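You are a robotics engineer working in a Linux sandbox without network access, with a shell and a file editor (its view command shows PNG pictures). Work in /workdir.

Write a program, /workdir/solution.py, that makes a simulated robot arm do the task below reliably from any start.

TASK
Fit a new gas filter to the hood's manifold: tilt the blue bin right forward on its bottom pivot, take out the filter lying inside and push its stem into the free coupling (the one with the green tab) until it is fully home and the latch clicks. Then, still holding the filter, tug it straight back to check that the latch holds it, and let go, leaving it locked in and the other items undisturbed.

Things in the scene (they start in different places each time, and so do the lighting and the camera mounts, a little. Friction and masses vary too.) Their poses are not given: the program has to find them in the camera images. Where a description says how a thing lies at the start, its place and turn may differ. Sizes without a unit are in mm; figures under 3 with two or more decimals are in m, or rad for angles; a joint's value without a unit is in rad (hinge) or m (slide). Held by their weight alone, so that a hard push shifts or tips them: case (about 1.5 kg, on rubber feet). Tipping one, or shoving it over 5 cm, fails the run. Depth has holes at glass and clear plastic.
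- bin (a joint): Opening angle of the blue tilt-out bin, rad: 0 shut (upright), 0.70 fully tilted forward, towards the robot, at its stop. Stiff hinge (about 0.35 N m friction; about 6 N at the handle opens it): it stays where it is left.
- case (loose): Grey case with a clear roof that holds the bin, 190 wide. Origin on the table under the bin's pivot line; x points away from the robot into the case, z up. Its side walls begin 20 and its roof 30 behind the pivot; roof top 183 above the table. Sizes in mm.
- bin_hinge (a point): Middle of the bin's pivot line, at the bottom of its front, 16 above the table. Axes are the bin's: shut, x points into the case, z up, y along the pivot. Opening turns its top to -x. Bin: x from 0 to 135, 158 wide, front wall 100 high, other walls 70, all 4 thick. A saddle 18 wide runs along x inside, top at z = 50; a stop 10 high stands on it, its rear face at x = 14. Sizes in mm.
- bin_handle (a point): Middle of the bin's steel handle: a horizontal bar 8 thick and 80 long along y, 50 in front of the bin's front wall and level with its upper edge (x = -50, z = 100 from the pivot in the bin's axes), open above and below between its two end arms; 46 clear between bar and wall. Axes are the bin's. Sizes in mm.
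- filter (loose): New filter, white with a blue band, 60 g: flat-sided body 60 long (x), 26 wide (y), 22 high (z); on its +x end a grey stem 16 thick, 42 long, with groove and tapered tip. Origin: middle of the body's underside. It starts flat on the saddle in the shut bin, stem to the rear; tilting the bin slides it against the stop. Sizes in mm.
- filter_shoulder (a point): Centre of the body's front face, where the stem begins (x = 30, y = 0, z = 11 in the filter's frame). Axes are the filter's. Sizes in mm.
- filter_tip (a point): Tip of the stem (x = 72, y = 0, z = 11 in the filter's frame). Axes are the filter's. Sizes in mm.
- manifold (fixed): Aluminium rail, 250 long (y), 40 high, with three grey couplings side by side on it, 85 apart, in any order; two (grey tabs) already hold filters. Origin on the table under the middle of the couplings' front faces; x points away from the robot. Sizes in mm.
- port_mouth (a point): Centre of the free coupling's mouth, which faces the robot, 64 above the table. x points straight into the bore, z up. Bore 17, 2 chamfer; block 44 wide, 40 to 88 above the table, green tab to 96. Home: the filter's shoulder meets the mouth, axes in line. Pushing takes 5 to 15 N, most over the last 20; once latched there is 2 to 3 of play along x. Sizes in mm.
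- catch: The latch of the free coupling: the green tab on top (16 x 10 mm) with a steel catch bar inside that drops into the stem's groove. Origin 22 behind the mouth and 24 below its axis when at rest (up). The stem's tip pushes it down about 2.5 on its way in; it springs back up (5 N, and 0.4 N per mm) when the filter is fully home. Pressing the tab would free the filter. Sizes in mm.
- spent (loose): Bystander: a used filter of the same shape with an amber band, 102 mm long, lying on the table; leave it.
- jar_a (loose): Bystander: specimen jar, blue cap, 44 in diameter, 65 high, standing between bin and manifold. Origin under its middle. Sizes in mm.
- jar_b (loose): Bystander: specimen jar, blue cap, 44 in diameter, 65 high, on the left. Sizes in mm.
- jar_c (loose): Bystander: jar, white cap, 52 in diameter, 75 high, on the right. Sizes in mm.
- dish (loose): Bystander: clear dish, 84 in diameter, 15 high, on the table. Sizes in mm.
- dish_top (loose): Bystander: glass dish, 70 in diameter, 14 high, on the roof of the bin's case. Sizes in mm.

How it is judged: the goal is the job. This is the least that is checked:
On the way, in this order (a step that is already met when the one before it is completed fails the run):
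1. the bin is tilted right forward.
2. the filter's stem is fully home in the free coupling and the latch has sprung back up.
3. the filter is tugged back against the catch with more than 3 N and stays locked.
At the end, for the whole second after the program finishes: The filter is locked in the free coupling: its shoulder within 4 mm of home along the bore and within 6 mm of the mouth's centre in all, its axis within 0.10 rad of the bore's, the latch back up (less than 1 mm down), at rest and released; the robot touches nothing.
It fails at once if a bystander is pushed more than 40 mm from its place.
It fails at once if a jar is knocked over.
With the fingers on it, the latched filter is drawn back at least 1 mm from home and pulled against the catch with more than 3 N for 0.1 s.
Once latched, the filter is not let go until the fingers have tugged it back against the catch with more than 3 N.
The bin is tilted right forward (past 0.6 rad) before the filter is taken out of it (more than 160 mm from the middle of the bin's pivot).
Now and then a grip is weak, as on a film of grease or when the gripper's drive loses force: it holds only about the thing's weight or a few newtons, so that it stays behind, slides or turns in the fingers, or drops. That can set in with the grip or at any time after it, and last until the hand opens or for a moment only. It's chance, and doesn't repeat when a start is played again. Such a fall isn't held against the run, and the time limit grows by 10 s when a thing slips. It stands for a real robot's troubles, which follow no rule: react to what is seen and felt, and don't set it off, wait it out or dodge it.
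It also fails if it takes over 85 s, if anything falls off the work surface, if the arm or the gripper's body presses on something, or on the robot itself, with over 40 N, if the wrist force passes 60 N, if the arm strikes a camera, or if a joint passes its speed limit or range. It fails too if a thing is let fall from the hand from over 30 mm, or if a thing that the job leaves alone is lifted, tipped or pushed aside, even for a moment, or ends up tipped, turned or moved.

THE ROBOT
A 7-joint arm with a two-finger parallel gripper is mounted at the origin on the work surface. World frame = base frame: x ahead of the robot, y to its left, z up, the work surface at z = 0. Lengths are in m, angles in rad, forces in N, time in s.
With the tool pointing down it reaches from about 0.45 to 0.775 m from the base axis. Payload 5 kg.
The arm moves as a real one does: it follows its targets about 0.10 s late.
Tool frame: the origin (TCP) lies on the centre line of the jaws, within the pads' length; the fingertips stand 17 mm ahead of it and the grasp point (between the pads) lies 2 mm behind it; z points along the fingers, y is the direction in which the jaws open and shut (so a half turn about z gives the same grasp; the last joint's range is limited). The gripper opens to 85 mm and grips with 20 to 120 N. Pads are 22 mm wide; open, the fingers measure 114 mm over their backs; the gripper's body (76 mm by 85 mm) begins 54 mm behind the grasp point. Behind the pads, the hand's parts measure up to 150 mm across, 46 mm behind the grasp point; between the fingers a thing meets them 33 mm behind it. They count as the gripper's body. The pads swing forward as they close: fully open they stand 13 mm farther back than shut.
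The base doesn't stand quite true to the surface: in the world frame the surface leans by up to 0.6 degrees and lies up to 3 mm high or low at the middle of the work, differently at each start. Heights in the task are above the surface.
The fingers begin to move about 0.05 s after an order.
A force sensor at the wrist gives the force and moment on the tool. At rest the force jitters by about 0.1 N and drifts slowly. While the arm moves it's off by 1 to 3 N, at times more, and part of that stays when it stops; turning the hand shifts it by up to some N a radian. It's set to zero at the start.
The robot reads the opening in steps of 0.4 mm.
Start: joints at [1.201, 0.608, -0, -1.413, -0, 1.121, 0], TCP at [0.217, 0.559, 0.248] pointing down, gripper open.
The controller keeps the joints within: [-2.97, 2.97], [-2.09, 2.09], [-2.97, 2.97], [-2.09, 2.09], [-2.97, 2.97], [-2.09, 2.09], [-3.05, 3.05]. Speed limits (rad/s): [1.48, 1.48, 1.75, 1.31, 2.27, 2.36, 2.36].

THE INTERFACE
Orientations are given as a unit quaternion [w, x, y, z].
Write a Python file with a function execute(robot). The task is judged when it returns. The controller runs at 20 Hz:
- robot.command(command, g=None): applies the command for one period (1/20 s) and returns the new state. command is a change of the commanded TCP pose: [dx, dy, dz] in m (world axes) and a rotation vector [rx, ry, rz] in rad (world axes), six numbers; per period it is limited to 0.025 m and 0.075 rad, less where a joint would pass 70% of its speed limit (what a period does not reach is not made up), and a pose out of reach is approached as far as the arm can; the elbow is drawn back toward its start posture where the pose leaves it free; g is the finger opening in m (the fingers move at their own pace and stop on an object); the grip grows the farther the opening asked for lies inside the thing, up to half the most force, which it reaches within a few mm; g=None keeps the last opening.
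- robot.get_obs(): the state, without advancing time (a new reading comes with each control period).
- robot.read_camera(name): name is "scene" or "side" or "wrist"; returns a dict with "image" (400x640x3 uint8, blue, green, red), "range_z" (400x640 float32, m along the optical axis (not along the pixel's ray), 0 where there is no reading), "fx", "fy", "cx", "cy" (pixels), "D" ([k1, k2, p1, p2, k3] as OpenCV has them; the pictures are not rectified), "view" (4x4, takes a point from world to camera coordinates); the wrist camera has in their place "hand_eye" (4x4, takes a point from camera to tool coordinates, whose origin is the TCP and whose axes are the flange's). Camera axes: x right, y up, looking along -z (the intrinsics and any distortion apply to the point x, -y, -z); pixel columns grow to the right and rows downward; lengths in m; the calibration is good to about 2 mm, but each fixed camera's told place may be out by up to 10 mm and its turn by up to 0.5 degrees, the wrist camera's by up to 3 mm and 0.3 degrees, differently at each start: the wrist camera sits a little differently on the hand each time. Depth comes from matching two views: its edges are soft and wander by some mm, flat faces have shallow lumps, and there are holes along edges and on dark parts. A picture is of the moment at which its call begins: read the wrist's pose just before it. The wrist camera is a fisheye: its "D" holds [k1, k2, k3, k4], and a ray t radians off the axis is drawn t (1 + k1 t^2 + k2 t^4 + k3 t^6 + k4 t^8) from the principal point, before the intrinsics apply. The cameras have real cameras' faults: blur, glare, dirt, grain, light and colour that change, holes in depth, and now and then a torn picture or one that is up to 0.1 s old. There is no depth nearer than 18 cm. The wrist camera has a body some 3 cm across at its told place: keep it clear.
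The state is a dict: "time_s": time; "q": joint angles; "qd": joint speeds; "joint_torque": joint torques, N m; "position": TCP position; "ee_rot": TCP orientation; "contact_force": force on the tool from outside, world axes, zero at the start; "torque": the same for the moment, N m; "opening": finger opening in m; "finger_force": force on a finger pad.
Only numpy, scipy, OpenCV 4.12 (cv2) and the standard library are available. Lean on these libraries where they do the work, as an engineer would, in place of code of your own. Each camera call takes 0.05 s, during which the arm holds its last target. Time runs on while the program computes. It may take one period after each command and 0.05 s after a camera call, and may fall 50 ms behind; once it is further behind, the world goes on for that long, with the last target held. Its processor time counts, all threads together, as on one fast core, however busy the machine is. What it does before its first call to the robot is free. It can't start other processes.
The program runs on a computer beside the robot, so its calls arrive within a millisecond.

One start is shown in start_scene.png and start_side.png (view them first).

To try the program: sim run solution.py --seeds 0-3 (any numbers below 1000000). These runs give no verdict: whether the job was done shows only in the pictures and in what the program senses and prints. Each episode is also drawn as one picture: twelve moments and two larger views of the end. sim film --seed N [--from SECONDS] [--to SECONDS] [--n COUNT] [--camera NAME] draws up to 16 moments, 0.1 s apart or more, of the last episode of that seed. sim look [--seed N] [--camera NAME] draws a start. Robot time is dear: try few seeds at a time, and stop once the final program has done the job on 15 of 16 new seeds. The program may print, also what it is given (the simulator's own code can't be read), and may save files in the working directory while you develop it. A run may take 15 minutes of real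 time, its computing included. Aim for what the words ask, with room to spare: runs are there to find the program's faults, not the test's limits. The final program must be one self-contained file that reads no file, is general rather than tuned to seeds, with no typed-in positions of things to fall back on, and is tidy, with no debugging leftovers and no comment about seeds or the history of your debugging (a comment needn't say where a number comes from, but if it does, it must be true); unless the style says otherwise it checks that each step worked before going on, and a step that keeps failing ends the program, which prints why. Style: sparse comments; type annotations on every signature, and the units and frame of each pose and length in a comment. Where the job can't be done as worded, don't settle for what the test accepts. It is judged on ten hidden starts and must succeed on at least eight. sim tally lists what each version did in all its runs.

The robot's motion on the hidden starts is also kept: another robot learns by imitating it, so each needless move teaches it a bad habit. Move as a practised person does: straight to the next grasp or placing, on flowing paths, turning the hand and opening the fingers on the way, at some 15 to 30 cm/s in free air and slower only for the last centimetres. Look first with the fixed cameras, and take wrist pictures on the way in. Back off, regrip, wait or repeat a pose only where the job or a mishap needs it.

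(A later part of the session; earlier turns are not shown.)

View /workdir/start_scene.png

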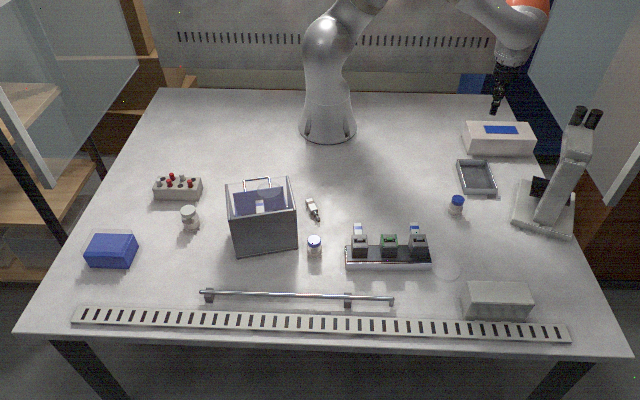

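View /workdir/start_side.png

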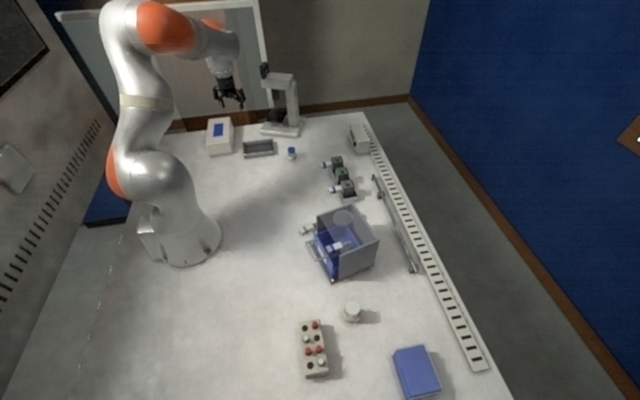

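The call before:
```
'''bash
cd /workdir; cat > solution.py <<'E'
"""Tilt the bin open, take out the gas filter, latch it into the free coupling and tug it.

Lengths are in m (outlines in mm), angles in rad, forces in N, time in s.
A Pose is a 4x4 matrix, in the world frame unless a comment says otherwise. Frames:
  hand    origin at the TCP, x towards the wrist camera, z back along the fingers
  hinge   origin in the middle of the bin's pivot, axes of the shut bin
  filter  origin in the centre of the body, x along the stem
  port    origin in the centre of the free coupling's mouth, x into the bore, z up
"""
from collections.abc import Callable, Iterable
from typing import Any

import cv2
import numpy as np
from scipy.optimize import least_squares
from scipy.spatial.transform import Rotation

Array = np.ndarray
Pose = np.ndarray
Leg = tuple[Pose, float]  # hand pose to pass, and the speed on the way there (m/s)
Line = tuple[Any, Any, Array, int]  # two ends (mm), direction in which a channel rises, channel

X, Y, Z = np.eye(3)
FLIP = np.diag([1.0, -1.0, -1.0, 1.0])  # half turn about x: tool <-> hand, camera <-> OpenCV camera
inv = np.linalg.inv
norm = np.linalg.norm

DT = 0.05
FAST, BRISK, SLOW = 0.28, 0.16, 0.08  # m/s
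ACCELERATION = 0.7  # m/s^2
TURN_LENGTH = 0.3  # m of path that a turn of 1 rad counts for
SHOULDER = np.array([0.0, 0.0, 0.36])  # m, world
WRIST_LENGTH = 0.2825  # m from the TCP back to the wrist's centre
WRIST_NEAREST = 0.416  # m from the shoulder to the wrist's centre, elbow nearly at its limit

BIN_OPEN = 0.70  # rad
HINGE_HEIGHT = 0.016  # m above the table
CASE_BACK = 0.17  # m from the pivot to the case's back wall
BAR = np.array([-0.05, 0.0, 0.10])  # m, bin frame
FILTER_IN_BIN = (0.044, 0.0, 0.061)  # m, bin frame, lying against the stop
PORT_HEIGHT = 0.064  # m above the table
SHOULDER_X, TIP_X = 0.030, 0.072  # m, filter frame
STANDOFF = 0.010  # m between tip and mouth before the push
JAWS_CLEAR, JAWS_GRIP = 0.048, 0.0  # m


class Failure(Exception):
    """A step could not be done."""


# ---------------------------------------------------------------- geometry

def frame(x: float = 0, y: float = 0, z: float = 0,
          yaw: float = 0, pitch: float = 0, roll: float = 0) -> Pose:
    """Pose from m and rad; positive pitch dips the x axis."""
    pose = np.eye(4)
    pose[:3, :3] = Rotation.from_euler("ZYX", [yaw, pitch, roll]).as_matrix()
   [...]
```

```text
seed 1: ran (19.03 s, 0.08 s of it while the program computed)
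  peaks (forces smoothed over 0.04 s; joint_speed as a share of its limit): {'wrist_N': 30.57, 'joint_speed': 0.61}
  printed:
    data/r21376759_785.pkl
seed 1 drawn, picture: /workdir/pics/film_11_1.png
1 run
mount [ 2.8 -2.6 -1.2]
calibrate_wrist 0.18 [ 213.4  557.8  249.5 1201.     0.    -0. ] d [-2.8  2.6  1.2 -0.   0.  -0. ] 0.82
reach_handle 3.68 [ 513.6 -201.4   16.4   59.1    0.    -0. ] d [-1.5  7.4  0.4 10.1  0.  -0. ] 0.94
reach_handle 3.98 [ 513.9 -201.5   15.5   58.     0.    -0. ] d [ 0.3 -0.1 -0.9 -1.1  0.  -0. ] 0.8
take_filter 7.98 [ 508.9 -203.9   91.1   82.7 -697.9  -15.4] d [ 0.7 -2.1  0.1 18.9  2.   0.5] 0.7
take_filter 8.18 [ 508.9 -203.8   91.1   83.4 -695.9  -14.8] d [-0.   0.   0.   0.6  2.   1. ] 0.78
carry 12.13 [ 558.8  285.8   62.4 -151.3   -0.    -0. ] d [-7.4  6.9 -1.6 23.7 -0.  -0. ] 1.0
carry 12.43 [ 558.8  285.7   62.4 -154.     0.    -0. ] d [ 0.1 -0.1  0.1 -2.7  0.  -0. ] 1.0
pull_b 5.03 [ -36.1    0.   104.     0.  -149.9    0.1] lag [-3.9 -0.  -0.9] F [ 4.3  0.3 -0.6] M [   9.7 -120.5    0.7] 0.0 4
pull_b 5.08 [ -38.    -0.1  103.6    0.1 -150.7   -0.3] lag [-4.3  0.1 -2. ] F [5.1 0.6 0.4] M [   2.6 -101.2    0. ] 0.0 3
pull_b 5.13 [ -39.9   -0.1  102.8    0.2 -151.1   -0.5] lag [-5.2  0.1 -3.1] F [5.6 0.7 2.1] M [ 11.8 -98.8   1.1] 0.0 3
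pull_b 5.18 [ -42.3   -0.1  101.4    0.3 -151.1   -0.6] lag [-6.2  0.1 -4.2] F [3.5 0.9 6. ] M [ 14.8 -67.7   1.2] -0.0 2
pull_b 5.23 [ -45.2   -0.1   99.4    0.3 -151.2   -0.6] lag [-6.9  0.1 -5.1] F [3.6 1.2 5.1] M [  7.3 -65.9   0.1] 0.0 2
pull_b 5.28 [ -48.5   -0.2   97.     0.2 -151.2   -0.6] lag [-7.1  0.2 -5.6] F [ 2.7 -0.1  4.8] M [  2.5 -62.2   1. ] 0.0 2
pull_b 5.33 [ -52.    -0.2   94.2    0.2 -151.1   -0.6] lag [-7.   0.2 -5.9] F [ 2.3 -0.   5. ] M [  2.5 -59.    0.5] 0.0 2
pull_b 5.38 [ -55.5   -0.2   91.2    0.1 -151.    -0.5] lag [-6.8  0.2 -6.2] F [ 2.3 -0.1  4.1] M [  2.  -55.4   0. ] 0.0 2
pull_b 5.43 [ -58.9   -0.2   88.1    0.1 -151.    -0.5] lag [-6.6  0.2 -6.5] F [ 2.6 -0.1  4.1] M [  0.8 -55.4   0.5] 0.0 2
pull_b 5.48 [ -62.2   -0.2   84.8    0.1 -150.9   -0.5] lag [-6.4  0.2 -6.7] F [2.4 0.3 4.6] M [  1.6 -52.1   1. ] 0.0 2
pull_b 5.53 [ -65.4   -0.2   81.4    0.1 -150.9   -0.5] lag [-6.1  0.2 -6.9] F [2.8 0.1 4.7] M [  0.5 -51.3  -0.6] 0.0 2
pull_b 5.58 [ -68.4   -0.2   77.9    0.1 -150.9   -0.5] lag [-5.8  0.2 -7.2] F [2.6 0.2 4.1] M [ -0.2 -51.3   0.2] 0.0 2
pull_b 5.63 [ -71.3   -0.2   74.2    0.1 -150.8   -0.5] lag [-5.6  0.2 -7.4] F [2.4 0.5 4. ] M [  0.7 -43.   -0.5] 0.0 2
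pull_b 5.68 [ -74.1   -0.2   70.4    0.1 -150.8   -0.5] lag [-5.3  0.2 -7.5] F [2.3 0.3 3.7] M [ -0.5 -47.5  -0.3] 0.0 2
pull_b 5.73 [ -76.7   -0.2   66.6    0.1 -150.8   -0.5] lag [-4.5  0.2 -6.8] F [1.6 0.7 3.7] M [ -1.1 -43.7   0.1] 0.0 2
pull_b 5.78 [ -78.9   -0.1   63.1    0.1 -150.6   -0.4] lag [-3.5  0.1 -5.6] F [1.8 0.1 2.8] M [ -1.7 -41.6  -1.3] 0.0 2
pull_b 5.83 [ -80.7   -0.1   60.1   -0.  -150.5   -0.3] lag [-2.7  0.1 -4.5] F [1.8 0.  3.1] M [ -1.5 -38.8  -0.5] 0.0 2
pull_b 5.88 [ -82.1   -0.1   57.7   -0.  -150.5   -0.3] lag [-2.   0.1 -3.5] F [1.5 0.2 2.9] M [ -1.1 -39.3  -0.4] 0.0 2
pull_b 5.93 [ -83.1   -0.1   55.8    0.  -150.5   -0.3] lag [-1.6  0.1 -2.8] F [1.7 0.1 3.1] M [ -1.2 -38.7   0.2] 0.0 2
pull_b 5.98 [ -83.8   -0.2   54.3   -0.1 -150.6   -0.4] lag [-1.3  0.2 -2.2] F [ 1.1 -0.4  3.2] M [ -2.5 -39.7  -0.7] 0.0 2
pull_b 6.03 [ -84.4   -0.1   53.2    0.  -150.6   -0.4] lag [-1.1  0.1 -1.9] F [ 1.7 -0.5  3.6] M [ -4.4 -38.4   0.1] 0.0 2
pull_b 6.08 [ -84.8   -0.1   52.3    0.1 -150.6   -0.4] lag [-1.   0.1 -1.7] F [ 2.2 -0.2  3.7] M [ -2.9 -38.7  -0.3] 0.0 2
pull_b 6.13 [ -85.2   -0.1   51.4    0.1 -150.6   -0.4] lag [-1.   0.1 -1.7] F [2.  0.2 3.3] M [ -2.2 -38.6   0.2] 0.0 2
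pull_b 6.18 [ -85.6   -0.1   50.6    0.1 -150.6   -0.4] lag [-1.   0.1 -1.7] F [1.8 0.  3.5] M [ -1.3 -38.3  -0.6] 0.0 1
pull_b 6.23 [ -85.9   -0.1   49.8   -0.  -150.6   -0.4] lag [-1.   0.1 -1.7] F [1.7 0.4 3.4] M [ -1.9 -38.7   1.6] 0.0 1
pull_b 6.28 [ -86.3   -0.1   49.     0.1 -150.6   -0.4] lag [-1.   0.1 -1.7] F [1.7 0.1 3.4] M [ -0.1 -38.   -0. ] 0.0 1
pull_b 6.33 [ -86.6   -0.1   48.2    0.1 -150.6   -0.4] lag [-0.9  0.1 -1.7] F [1.6 0.3 3.2] M [ -1.8 -38.1  -0.2] 0.0 1
pull_b 6.38 [ -87.    -0.1   47.4    0.1 -150.6   -0.4] lag [-0.9  0.1 -1.7] F [1.5 0.1 3.3] M [ -0.8 -36.5  -0.3] 0.0 1
pull_b 6.43 [ -87.3   -0.1   46.6    0.1 -150.6   -0.4] lag [-0.9  0.1 -1.7] F [2.  0.4 3.5] M [ -0.9 -36.7   0.5] 0.0 1
pull_b 6.48 [ -87.6   -0.1   45.8   -0.  -150.6   -0.4] lag [-0.9  0.1 -1.7] F [ 2.  -0.1  3.2] M [ -1.8 -36.7   0.8] 0.0 1
pull_b 6.53 [ -88.    -0.1   44.9    0.1 -150.6   -0.4] lag [-0.9  0.1 -1.7] F [2.  0.1 3.5] M [ -0.4 -36.2   0.5] 0.0 1
pull_b 6.58 [ -88.3   -0.1   44.1    0.1 -150.6   -0.4] lag [-0.9  0.1 -1.7] F [1.8 0.1 3.6] M [ -1.5 -37.3  -0.2] 0.0 1
pull_b 6.63 [ -88.6   -0.1   43.3    0.1 -150.6   -0.4] lag [-0.9  0.1 -1.7] F [2.  0.  3.5] M [ -0.  -36.6   1.5] 0.0 1
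pull_b 6.68 [ -88.9   -0.1   42.5    0.1 -150.6   -0.4] lag [-0.9  0.1 -1.7] F [ 1.6 -0.1  3.4] M [ -0.3 -36.3  -0.1] 0.0 1
pull_b 6.73 [ -89.1   -0.2   41.7    0.1 -150.8   -0.5] lag [-0.9  0.2 -1.8] F [4.4 0.3 7.5] M [  8.5 -97.3   0.7] 0.0 3
pull_b 6.78 [ -89.2   -0.2   41.     0.2 -151.4   -0.8] lag [-1.2  0.2 -1.9] F [6.4 0.9 9.8] M [  13.9 -141.3    0.1] 0.0 4
pull_b 6.83 [ -89.3   -0.3   40.2    0.3 -151.7   -1. ] lag [-1.3  0.3 -2. ] F [6.6 0.9 9.6] M [  10.8 -142.     1.2] 0.0 4
pull_b 6.88 [ -89.5   -0.3   39.4    0.4 -151.7   -1.1] lag [-1.3  0.3 -2. ] F [6.7 0.6 9.5] M [   6.4 -139.6    1.8] 0.0 4
push 12.73 [-92.5  -0.1   5.2  -0.2 330.3  -0.1] lag [ 0.1  0.1 -0.4] F [-0.7 -0.1 -0.6] M [  0.6 -38.8   0.9] 24.8 59
push 12.78 [-92.3  -0.1   4.9  -0.2 330.3  -0.1] lag [ 2.   0.1 -0.1] F [-1.5 -0.1 -0.4] M [ -1.6 -35.5  -0. ] 24.8 59
push 12.83 [-91.6  -0.    4.8   0.  330.3  -0. ] lag [ 3.  0. -0.] F [-1.1  0.1 -0.4] M [  0.3 -34.8   0.1] 24.8 59
push 12.88 [-90.1   0.    4.8   0.1 330.2   0. ] lag [ 3.2 -0.  -0. ] F [-0.5  0.1 -0.4] M [  0.3 -37.1  -0.2] 24.8 59
push 12.93 [-88.4   0.    4.8   0.  330.1   0. ] lag [ 3. -0.  0.] F [-0.2  0.3 -0.2] M [  0.8 -36.8   0. ] 24.8 59
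push 12.98 [-86.8  -0.    4.8   0.  330.    0. ] lag [2.7 0.  0. ] F [-0.1 -0.4 -0.3] M [ -0.  -38.2  -0.4] 24.8 59
push 13.03 [-85.4  -0.    4.8  -0.  330.    0.1] lag [2.4 0.  0. ] F [-0.6 -0.1 -0. ] M [ -0.4 -38.1  -0.5] 24.8 59
push 13.08 [-84.1  -0.    4.8  -0.  330.    0.1] lag [2.2 0.  0. ] F [-0.7  0.4 -0.4] M [  0.  -38.9   0.3] 24.8 59
push 13.13 [-82.9  -0.    4.8  -0.  330.    0.1] lag [2. 0. 0.] F [-0.5  0.3 -0. ] M [ -0.6 -38.6   0.7] 24.8 59
push 13.18 [-81.8  -0.    4.8  -0.  330.    0. ] lag [2. 0. 0.] F [-0.7  0.2 -0.3] M [ -0.6 -38.3  -0.2] 24.8 59
push 13.23 [-80.8  -0.    4.8  -0.  330.    0.1] lag [2.1 0.  0. ] F [-0.3  0.1 -0.3] M [ -0.1 -38.1  -0.3] 24.8 59
push 13.28 [-79.7  -0.    4.8   0.  330.    0. ] lag [2.1 0.  0. ] F [-0.4  0.5 -0.4] M [ -0.3 -37.5   1.2] 24.8 59
push 13.33 [-78.6  -0.    4.8   0.  330.    0.1] lag [2.2 0.  0. ] F [-0.4  0.2 -0.4] M [  0.4 -37.2  -1.4] 24.8 59
push 13.38 [-77.4  -0.    4.8   0.  330.    0. ] lag [2.3 0.  0. ] F [-0.7  0.2 -0.6] M [ -1.6 -37.6   0.1] 24.8 59
push 13.43 [-76.2  -0.    4.8   0.  330.    0.1] lag [2.4 0.  0. ] F [-0.8  0.  -0.4] M [  0.8 -37.9   0.3] 24.8 59
push 13.48 [-75.   -0.    4.8   0.  330.    0.1] lag [2.5 0.  0. ] F [-0.8 -0.2 -0.3] M [ -0.  -38.6   0.1] 24.8 59
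push 13.53 [-73.7  -0.    4.8   0.  330.    0. ] lag [2.6 0.  0. ] F [-0.8  0.1 -0.5] M [ -1.6 -37.2  -0.1] 24.8 59
push 13.58 [-72.3  -0.    4.8   0.  330.    0. ] lag [2.7 0.  0. ] F [-1.1 -0.3 -0.4] M [ -2.4 -37.   -0. ] 24.8 59
push 13.63 [-70.9  -0.    4.8   0.  330.    0. ] lag [2.8 0.  0. ] F [-0.6 -0.4 -0.5] M [ -3.  -36.9  -0.4] 24.8 59
push 13.68 [-69.4  -0.    4.8  -0.  330.    0. ] lag [2.8 0.  0. ] F [-0.4 -0.4 -0.5] M [ -4.5 -37.3   0.2] 24.8 59
push 13.73 [-67.9  -0.    4.8  -0.  330.1   0. ] lag [2.9 0.  0. ] F [-0.7 -0.1 -0.4] M [ -4.8 -36.2  -0.2] 24.8 59
push 13.78 [-66.4  -0.    4.8  -0.  330.    0. ] lag [2.9 0.  0. ] F [-0.7 -0.4 -0.3] M [ -4.6 -35.5   0. ] 24.8 59
push 13.83 [-64.9  -0.    4.8  -0.  330.    0. ] lag [2.9 0.  0. ] F [-0.3 -0.2 -0.7] M [ -3.9 -36.   -1.1] 24.8 59
push 13.88 [-63.4  -0.    4.8  -0.  330.    0. ] lag [2.9 0.  0. ] F [-0.5 -0.4 -0.4] M [ -4.  -35.8  -0.6] 24.8 59
push 13.93 [-61.9  -0.    4.8  -0.  330.    0. ] lag [2.9 0.  0. ] F [-0.8 -0.  -0.5] M [ -4.8 -36.4   0.3] 24.8 59
push 13.98 [-60.4  -0.    4.8  -0.  330.1   0. ] lag [2.9 0.  0. ] F [-1.2  0.1  0.6] M [ -0.7 -27.1  -0.7] 24.8 59
push 14.03 [-59.    0.    4.8   0.  330.2   0. ] lag [ 2.9 -0.  -0. ] F [-3.4 -0.3  3.3] M [-3.6 12.7 -0.4] 24.8 59
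push 14.08 [-57.6   0.    4.9   0.1 330.5  -0.1] lag [ 3.1 -0.   0. ] F [-4.4 -0.6  4.4] M [-13.   35.5  -0.3] 24.8 59
push 14.13 [-56.2   0.    5.    0.1 330.7  -0.1] lag [ 3.1 -0.   0.1] F [-4.8 -0.8  4.3] M [-15.7  40.6   1.3] 24.8 59
push 14.18 [-54.7   0.    5.1   0.1 330.7  -0.1] lag [ 3.1 -0.   0.2] F [-4.3 -1.1  4.6] M [-20.4  46.1  -0.7] 24.8 59
push 14.23 [-53.   -0.    5.2   0.  330.3  -0.1] lag [2.9 0.  0.2] F [-2.3 -1.6  3.6] M [-29.7 -10.    1.6] 24.8 59
push 14.28 [-51.5  -0.1   5.3  -0.  330.3  -0.2] lag [2.9 0.1 0.2] F [-3.1 -2.   2.5] M [-39.7  -2.4   2. ] 24.8 59
push 14.33 [-50.1  -0.1   5.5  -0.1 330.4  -0.3] lag [3.  0.1 0.2] F [-3.4 -2.4  1.5] M [-42.7   3.5   3.4] 24.8 59
push 14.38 [-48.6  -0.2   5.5  -0.1 330.6  -0.3] lag [2.8 0.1 0.2] F [-3.6 -2.2  0.5] M [-39.3   7.5   2.8] 24.8 59
push 14.43 [-47.2  -0.2   5.6  -0.1 330.6  -0.4] lag [2.5 0.1 0.1] F [-3.5 -1.7 -0.6] M [-36.4   8.5   3.2] 24.8 59
push 14.48 [-46.   -0.3   5.6  -0.1 330.6  -0.4] lag [2.1 0.1 0.1] F [-3.8 -1.5 -1. ] M [-34.4   8.6   3.2] 24.8 59
push 14.53 [-45.   -0.3   5.6  -0.1 330.7  -0.4] lag [1.8 0.1 0.1] F [-3.6 -1.4 -1. ] M [-31.2   7.7   3.3] 24.8 59
push 14.58 [-44.2  -0.3   5.6  -0.1 330.7  -0.4] lag [1.5 0.1 0.1] F [-3.5 -1.2 -0.9] M [-30.2   7.4   3.1] 24.8 59
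push 14.63 [-43.5  -0.3   5.6  -0.1 330.7  -0.4] lag [1.3 0.1 0.1] F [-3.2 -1.3 -0.9] M [-27.9   4.2   3.5] 24.8 59
push 14.68 [-42.9  -0.3   5.6  -0.1 330.6  -0.3] lag [1.1 0.1 0.1] F [-0.3  0.1 -1.1] M [ -5.1 -39.4   0.5] 24.8 59
push 14.73 [-42.3  -0.3   5.6  -0.1 330.2  -0.1] lag [0.9 0.1 0.1] F [-1.1 -0.6 -1.6] M [-14.8 -32.2   0.9] 24.8 59
push 14.78 [-41.8  -0.3   5.6  -0.1 330.2  -0.1] lag [0.8 0.1 0.1] F [-0.9 -0.8 -1.8] M [-13.8 -32.3   0.5] 24.8 59
push 14.83 [-41.4  -0.3   5.6  -0.1 330.2  -0.1] lag [0.8 0.1 0.1] F [-1.  -0.6 -1.8] M [-13.7 -31.9   0.9] 24.8 59
push 14.88 [-41.   -0.3   5.6  -0.1 330.2  -0.1] lag [0.8 0.1 0.1] F [-1.  -0.6 -1.6] M [-14.9 -31.4   2. ] 24.8 59
push 14.93 [-40.6  -0.3   5.6  -0.1 330.2  -0.1] lag [0.8 0.1 0.1] F [-1.3 -0.6 -1.7] M [-13.  -32.2   2.8] 24.8 59
push 14.98 [-40.2  -0.3   5.6  -0.1 330.2  -0.1] lag [0.8 0.1 0.1] F [-1.  -0.7 -1.6] M [-13.8 -32.1   1.6] 24.8 59
push 15.03 [-40.   -0.3   5.6  -0.  330.5  -0.2] lag [0.9 0.1 0.1] F [-5.5 -1.  -0.8] M [-15.1  58.8   4.8] 24.8 59
push 15.08 [-39.9  -0.3   5.6   0.1 331.4  -0.5] lag [1.3 0.1 0.1] F [-9.  -1.5  0.6] M [-24.  132.3  11.2] 24.8 59
push 15.13 [-39.8  -0.3   5.6   0.3 332.2  -0.7] lag [1.6 0.1 0.1] F [-12.9  -2.    2. ] M [-30.2 208.8  14.6] 24.8 59
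push 15.18 [-39.7  -0.3   5.6   0.4 333.   -1. ] lag [1.9 0.1 0.1] F [-16.7  -2.2   2.8] M [-33.7 287.4  19.1] 24.8 59
push 15.23 [-39.6  -0.4   5.6   0.6 333.8  -1.2] lag [2.2 0.1 0.2] F [-20.6  -2.1   3.3] M [-32.7 359.5  19.2] 24.8 59
push 15.28 [-39.6  -0.4   5.7   0.8 334.5  -1.4] lag [2.6 0.  0.3] F [-24.3  -1.7   2.6] M [-25.7 428.9  18.4] 24.8 59
push 15.33 [-39.5  -0.4   5.7   0.9 335.3  -1.6] lag [2.9 0.  0.3] F [-27.9  -1.4   1.8] M [-16.  493.9  15.6] 24.8 59
push 15.43 [-39.4  -0.4   5.8   1.2 336.5  -1.9] lag [2.3 0.  0.3] F [-31.7  -1.1   1.7] M [-11.2 563.5  11.8] 24.8 59
push 15.48 [-39.5  -0.4   5.8   1.1 336.3  -1.8] lag [1.9 0.  0.3] F [-28.3  -1.1   1. ] M [-10.  495.9  12. ] 24.8 59
push 15.53 [-39.6  -0.3   5.8   1.1 335.6  -1.6] lag [ 1.5 -0.   0.3] F [-24.   -0.3  -0.5] M [  0.6 407.4   8.5] 24.8 59
push 15.58 [-39.7  -0.3   5.8   1.  334.7  -1.3] lag [ 1.1 -0.   0.3] F [-19.5  -0.   -1.9] M [  8.2 315.    7.7] 24.8 59
push 15.63 [-39.8  -0.3   5.8   0.8 333.7  -1. ] lag [ 0.7 -0.   0.3] F [-14.6   0.5  -3.3] M [ 14.1 219.8   7.7] 24.8 59
push 15.68 [-39.9  -0.3   5.8   0.6 332.7  -0.7] lag [ 0.2 -0.   0.3] F [-9.9  0.7 -3.9] M [ 11.5 129.2   4.8] 24.8 59
push 15.73 [-39.9  -0.3   5.8   0.4 331.8  -0.4] lag [-0.2 -0.   0.2] F [-5.2  0.8 -4.6] M [12.4 42.2  3.1] 24.8 59
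push 15.78 [-40.1  -0.4   5.8   0.2 330.8  -0.2] lag [-0.6  0.   0.2] F [-0.8  0.3 -5.4] M [  4.8 -45.9   0.5] 24.8 60
push 15.83 [-40.2  -0.4   5.9  -0.  330.1  -0.1] lag [-0.9  0.1  0.2] F [ 0.9 -0.2 -5.7] M [ -1.5 -73.5  -0.8] 24.8 60
push 15.88 [-40.6  -0.5   5.9  -0.1 330.   -0.1] lag [-1.   0.1  0.2] F [ 0.6 -0.  -5.7] M [  1.7 -72.2   1. ] 24.8 60
push 15.93 [-41.1  -0.5   5.9  -0.1 330.   -0.1] lag [-1.   0.1  0.2] F [ 0.6  0.1 -5.5] M [  1.  -71.9   0.8] 24.8 60
push 15.98 [-41.6  -0.5   5.9  -0.1 330.   -0.1] lag [-1.   0.1  0.2] F [ 0.7 -0.1 -5.5] M [  1.4 -72.   -0.1] 24.8 60
push 16.03 [-42.1  -0.5   5.9  -0.1 330.   -0.1] lag [-1.   0.1  0.2] F [ 0.4 -0.2 -5.4] M [  1.2 -71.3   0.1] 24.8 60
push 16.08 [-42.6  -0.5   5.9  -0.1 329.9  -0.1] lag [-1.   0.1  0.2] F [ 2.5 -0.3 -5.9] M [  -1.6 -113.5    0.1] 24.8 60
push 16.13 [-42.8  -0.4   5.9  -0.2 329.2   0.2] lag [-1.3  0.1  0.2] F [ 6.9  0.  -6.9] M [   3.4 -199.8   -0.8] 24.8 60
push 16.18 [-43.   -0.4   5.9  -0.4 328.4   0.4] lag [-1.6  0.1  0.2] F [10.7  0.4 -8.1] M [   8.7 -276.9   -1.3] 24.8 60
push 16.23 [-43.2  -0.4   5.9  -0.5 327.6   0.6] lag [-1.9  0.1  0.2] F [14.6  0.6 -9.2] M [  11.5 -354.7    0.3] 24.8 60
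push 16.28 [-43.4  -0.4   5.9  -0.6 326.8   0.9] lag [-2.2  0.1  0.2] F [ 18.4   0.8 -10.6] M [  16.5 -430.7   -1.3] 24.8 60
push 16.33 [-43.5  -0.4   5.9  -0.8 326.    1.1] lag [-2.1  0.1  0.2] F [ 22.    1.1 -11.5] M [  19.6 -500.8   -1.1] 24.8 60
push 16.38 [-43.6  -0.4   5.9  -0.9 325.5   1.2] lag [-2.   0.1  0.2] F [ 23.    1.1 -12.2] M [  24.6 -523.4   -2.1] 24.8 60
push 16.43 [-43.7  -0.4   5.9  -0.9 325.3   1.3] lag [-1.9  0.1  0.2] F [ 23.2   1.3 -12.3] M [  26.9 -526.8   -0.9] 24.8 60
push 16.48 [-43.7  -0.5   5.9  -1.  325.3   1.3] lag [-1.9  0.1  0.2] F [ 23.3   1.1 -12.4] M [  25.1 -530.4   -1. ] 24.8 60
push 16.53 [-43.7  -0.5   5.9  -1.  325.3   1.3] lag [-1.9  0.1  0.2] F [ 23.4   1.1 -12.3] M [  20.2 -529.5   -2.4] 24.8 60
push 16.58 [-43.6  -0.5   5.9  -1.  325.4   1.2] lag [-0.2  0.2  0.2] F [ 21.6   0.5 -12.3] M [  12.1 -501.2   -1.5] 24.8 60
push 16.63 [-43.4  -0.5   5.9  -0.8 326.5   0.9] lag [-0.2  0.2  0.2] F [ 12.9   0.9 -10.8] M [  15.3 -327.    -1.2] 24.8 60
push 16.68 [-43.2  -0.5   5.8  -0.6 327.7   0.5] lag [-0.4  0.1  0.2] F [ 8.8  0.4 -8.5] M [   6.5 -240.    -0.5] 24.8 60
push 16.73 [-43.5  -0.5   6.   -0.3 329.4   0.1] lag [-0.1  0.1  0.1] F [-0.6  0.2  0.3] M [  0.5 -34.7   0.3] 30.8 0
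push 16.78 [-43.6  -0.4   6.   -0.1 330.    0. ] lag [0. 0. 0.] F [-0.7 -0.   0.1] M [  0.4 -34.6  -0.9] 38.4 0
push 16.83 [-43.6  -0.4   6.   -0.  330.    0.1] lag [0. 0. 0.] F [-0.6 -0.1  0. ] M [ -1.  -34.3   0.5] 45.5 0
push 16.88 [-43.6  -0.4   6.1  -0.  330.    0.1] lag [0. 0. 0.] F [-0.6 -0.1  0.1] M [ -0.4 -35.2   0. ] 47.8 0
push 16.93 [-43.6  -0.4   6.1  -0.  330.    0.1] lag [0. 0. 0.] F [-0.6 -0.   0. ] M [ -0.8 -35.4   0.1] 48.1 0
push 16.98 [-43.6  -0.4   6.1  -0.  330.    0.1] lag [ 0. -0.  0.] F [-0.6 -0.1  0.1] M [  0.1 -35.2   0. ] 48.1 0
push 17.03 [-43.6  -0.4   6.1  -0.  330.    0.1] lag [0.  0.  1.7] F [-0.5 -0.1 -0.5] M [  0.  -37.9  -0.8] 48.1 0
push 17.08 [-43.7  -0.4   6.8  -0.  330.2  -0. ] lag [0.1 0.  4.5] F [-0.6 -0.2 -1.4] M [ -0.4 -38.3   0.7] 48.1 0
push 17.13 [-43.7  -0.4   8.9  -0.1 330.3  -0.2] lag [0.1 0.1 7.7] F [-0.8  0.4 -1.4] M [ -0.4 -36.7   0.4] 48.1 0
push 17.18 [-43.7  -0.5  12.6  -0.1 330.4  -0.2] lag [ 0.1  0.1 11. ] F [-0.5  0.5 -1.9] M [  0.9 -38.   -0.5] 48.1 0
push 17.23 [-43.7  -0.4  17.9  -0.1 330.5  -0.2] lag [ 0.1  0.1 12.8] F [-0.3 -0.2 -1.5] M [  0.9 -36.1  -0.3] 48.1 0
push 17.28 [-43.7  -0.4  24.5  -0.1 330.4  -0.1] lag [ 0.1  0.  13.7] F [-0.1 -0.4 -0.9] M [  1.  -36.7  -1.4] 48.1 0
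push 17.33 [-43.6  -0.4  31.6  -0.  330.2  -0. ] lag [ 0.   0.  14.3] F [-0.6 -0.7 -1.4] M [  1.1 -35.8   0. ] 48.1 0
push 17.38 [-43.6  -0.4  39.   -0.  330.2   0. ] lag [ 0.  -0.  14.2] F [-0.8 -0.5 -1.1] M [ -0.7 -35.2  -0.8] 48.1 0
push 17.43 [-43.6  -0.3  46.5  -0.  330.1   0.1] lag [-0.  -0.  14.4] F [-0.7 -0.2 -0.3] M [  0.8 -35.3  -0. ] 48.1 0
push 17.48 [-43.6  -0.3  54.    0.  330.    0.1] lag [-0.  -0.  13.3] F [ 0.   0.1 -0.1] M [  0.8 -34.6  -0.1] 48.1 0
push 17.53 [-43.5  -0.3  61.1   0.  329.9   0.2] lag [-0.1 -0.  10.9] F [-0.1  0.8  0.9] M [ -0.4 -34.8   0.7] 48.1 0
push 17.58 [-43.5  -0.3  67.1   0.1 329.7   0.3] lag [-0.1 -0.1  7.8] F [-0.5  0.2  1.3] M [  0.2 -33.4  -0.4] 48.1 0
push 17.63 [-43.5  -0.3  71.5   0.1 329.6   0.3] lag [-0.1 -0.1  4.5] F [-0.8 -0.2  1.4] M [  0.5 -32.5   0.2] 48.1 0
push 17.68 [-43.5  -0.3  74.3   0.1 329.6   0.4] lag [-0.1 -0.1  1.8] F [-0.8  0.   1.4] M [  0.9 -33.    0.1] 48.1 0
```

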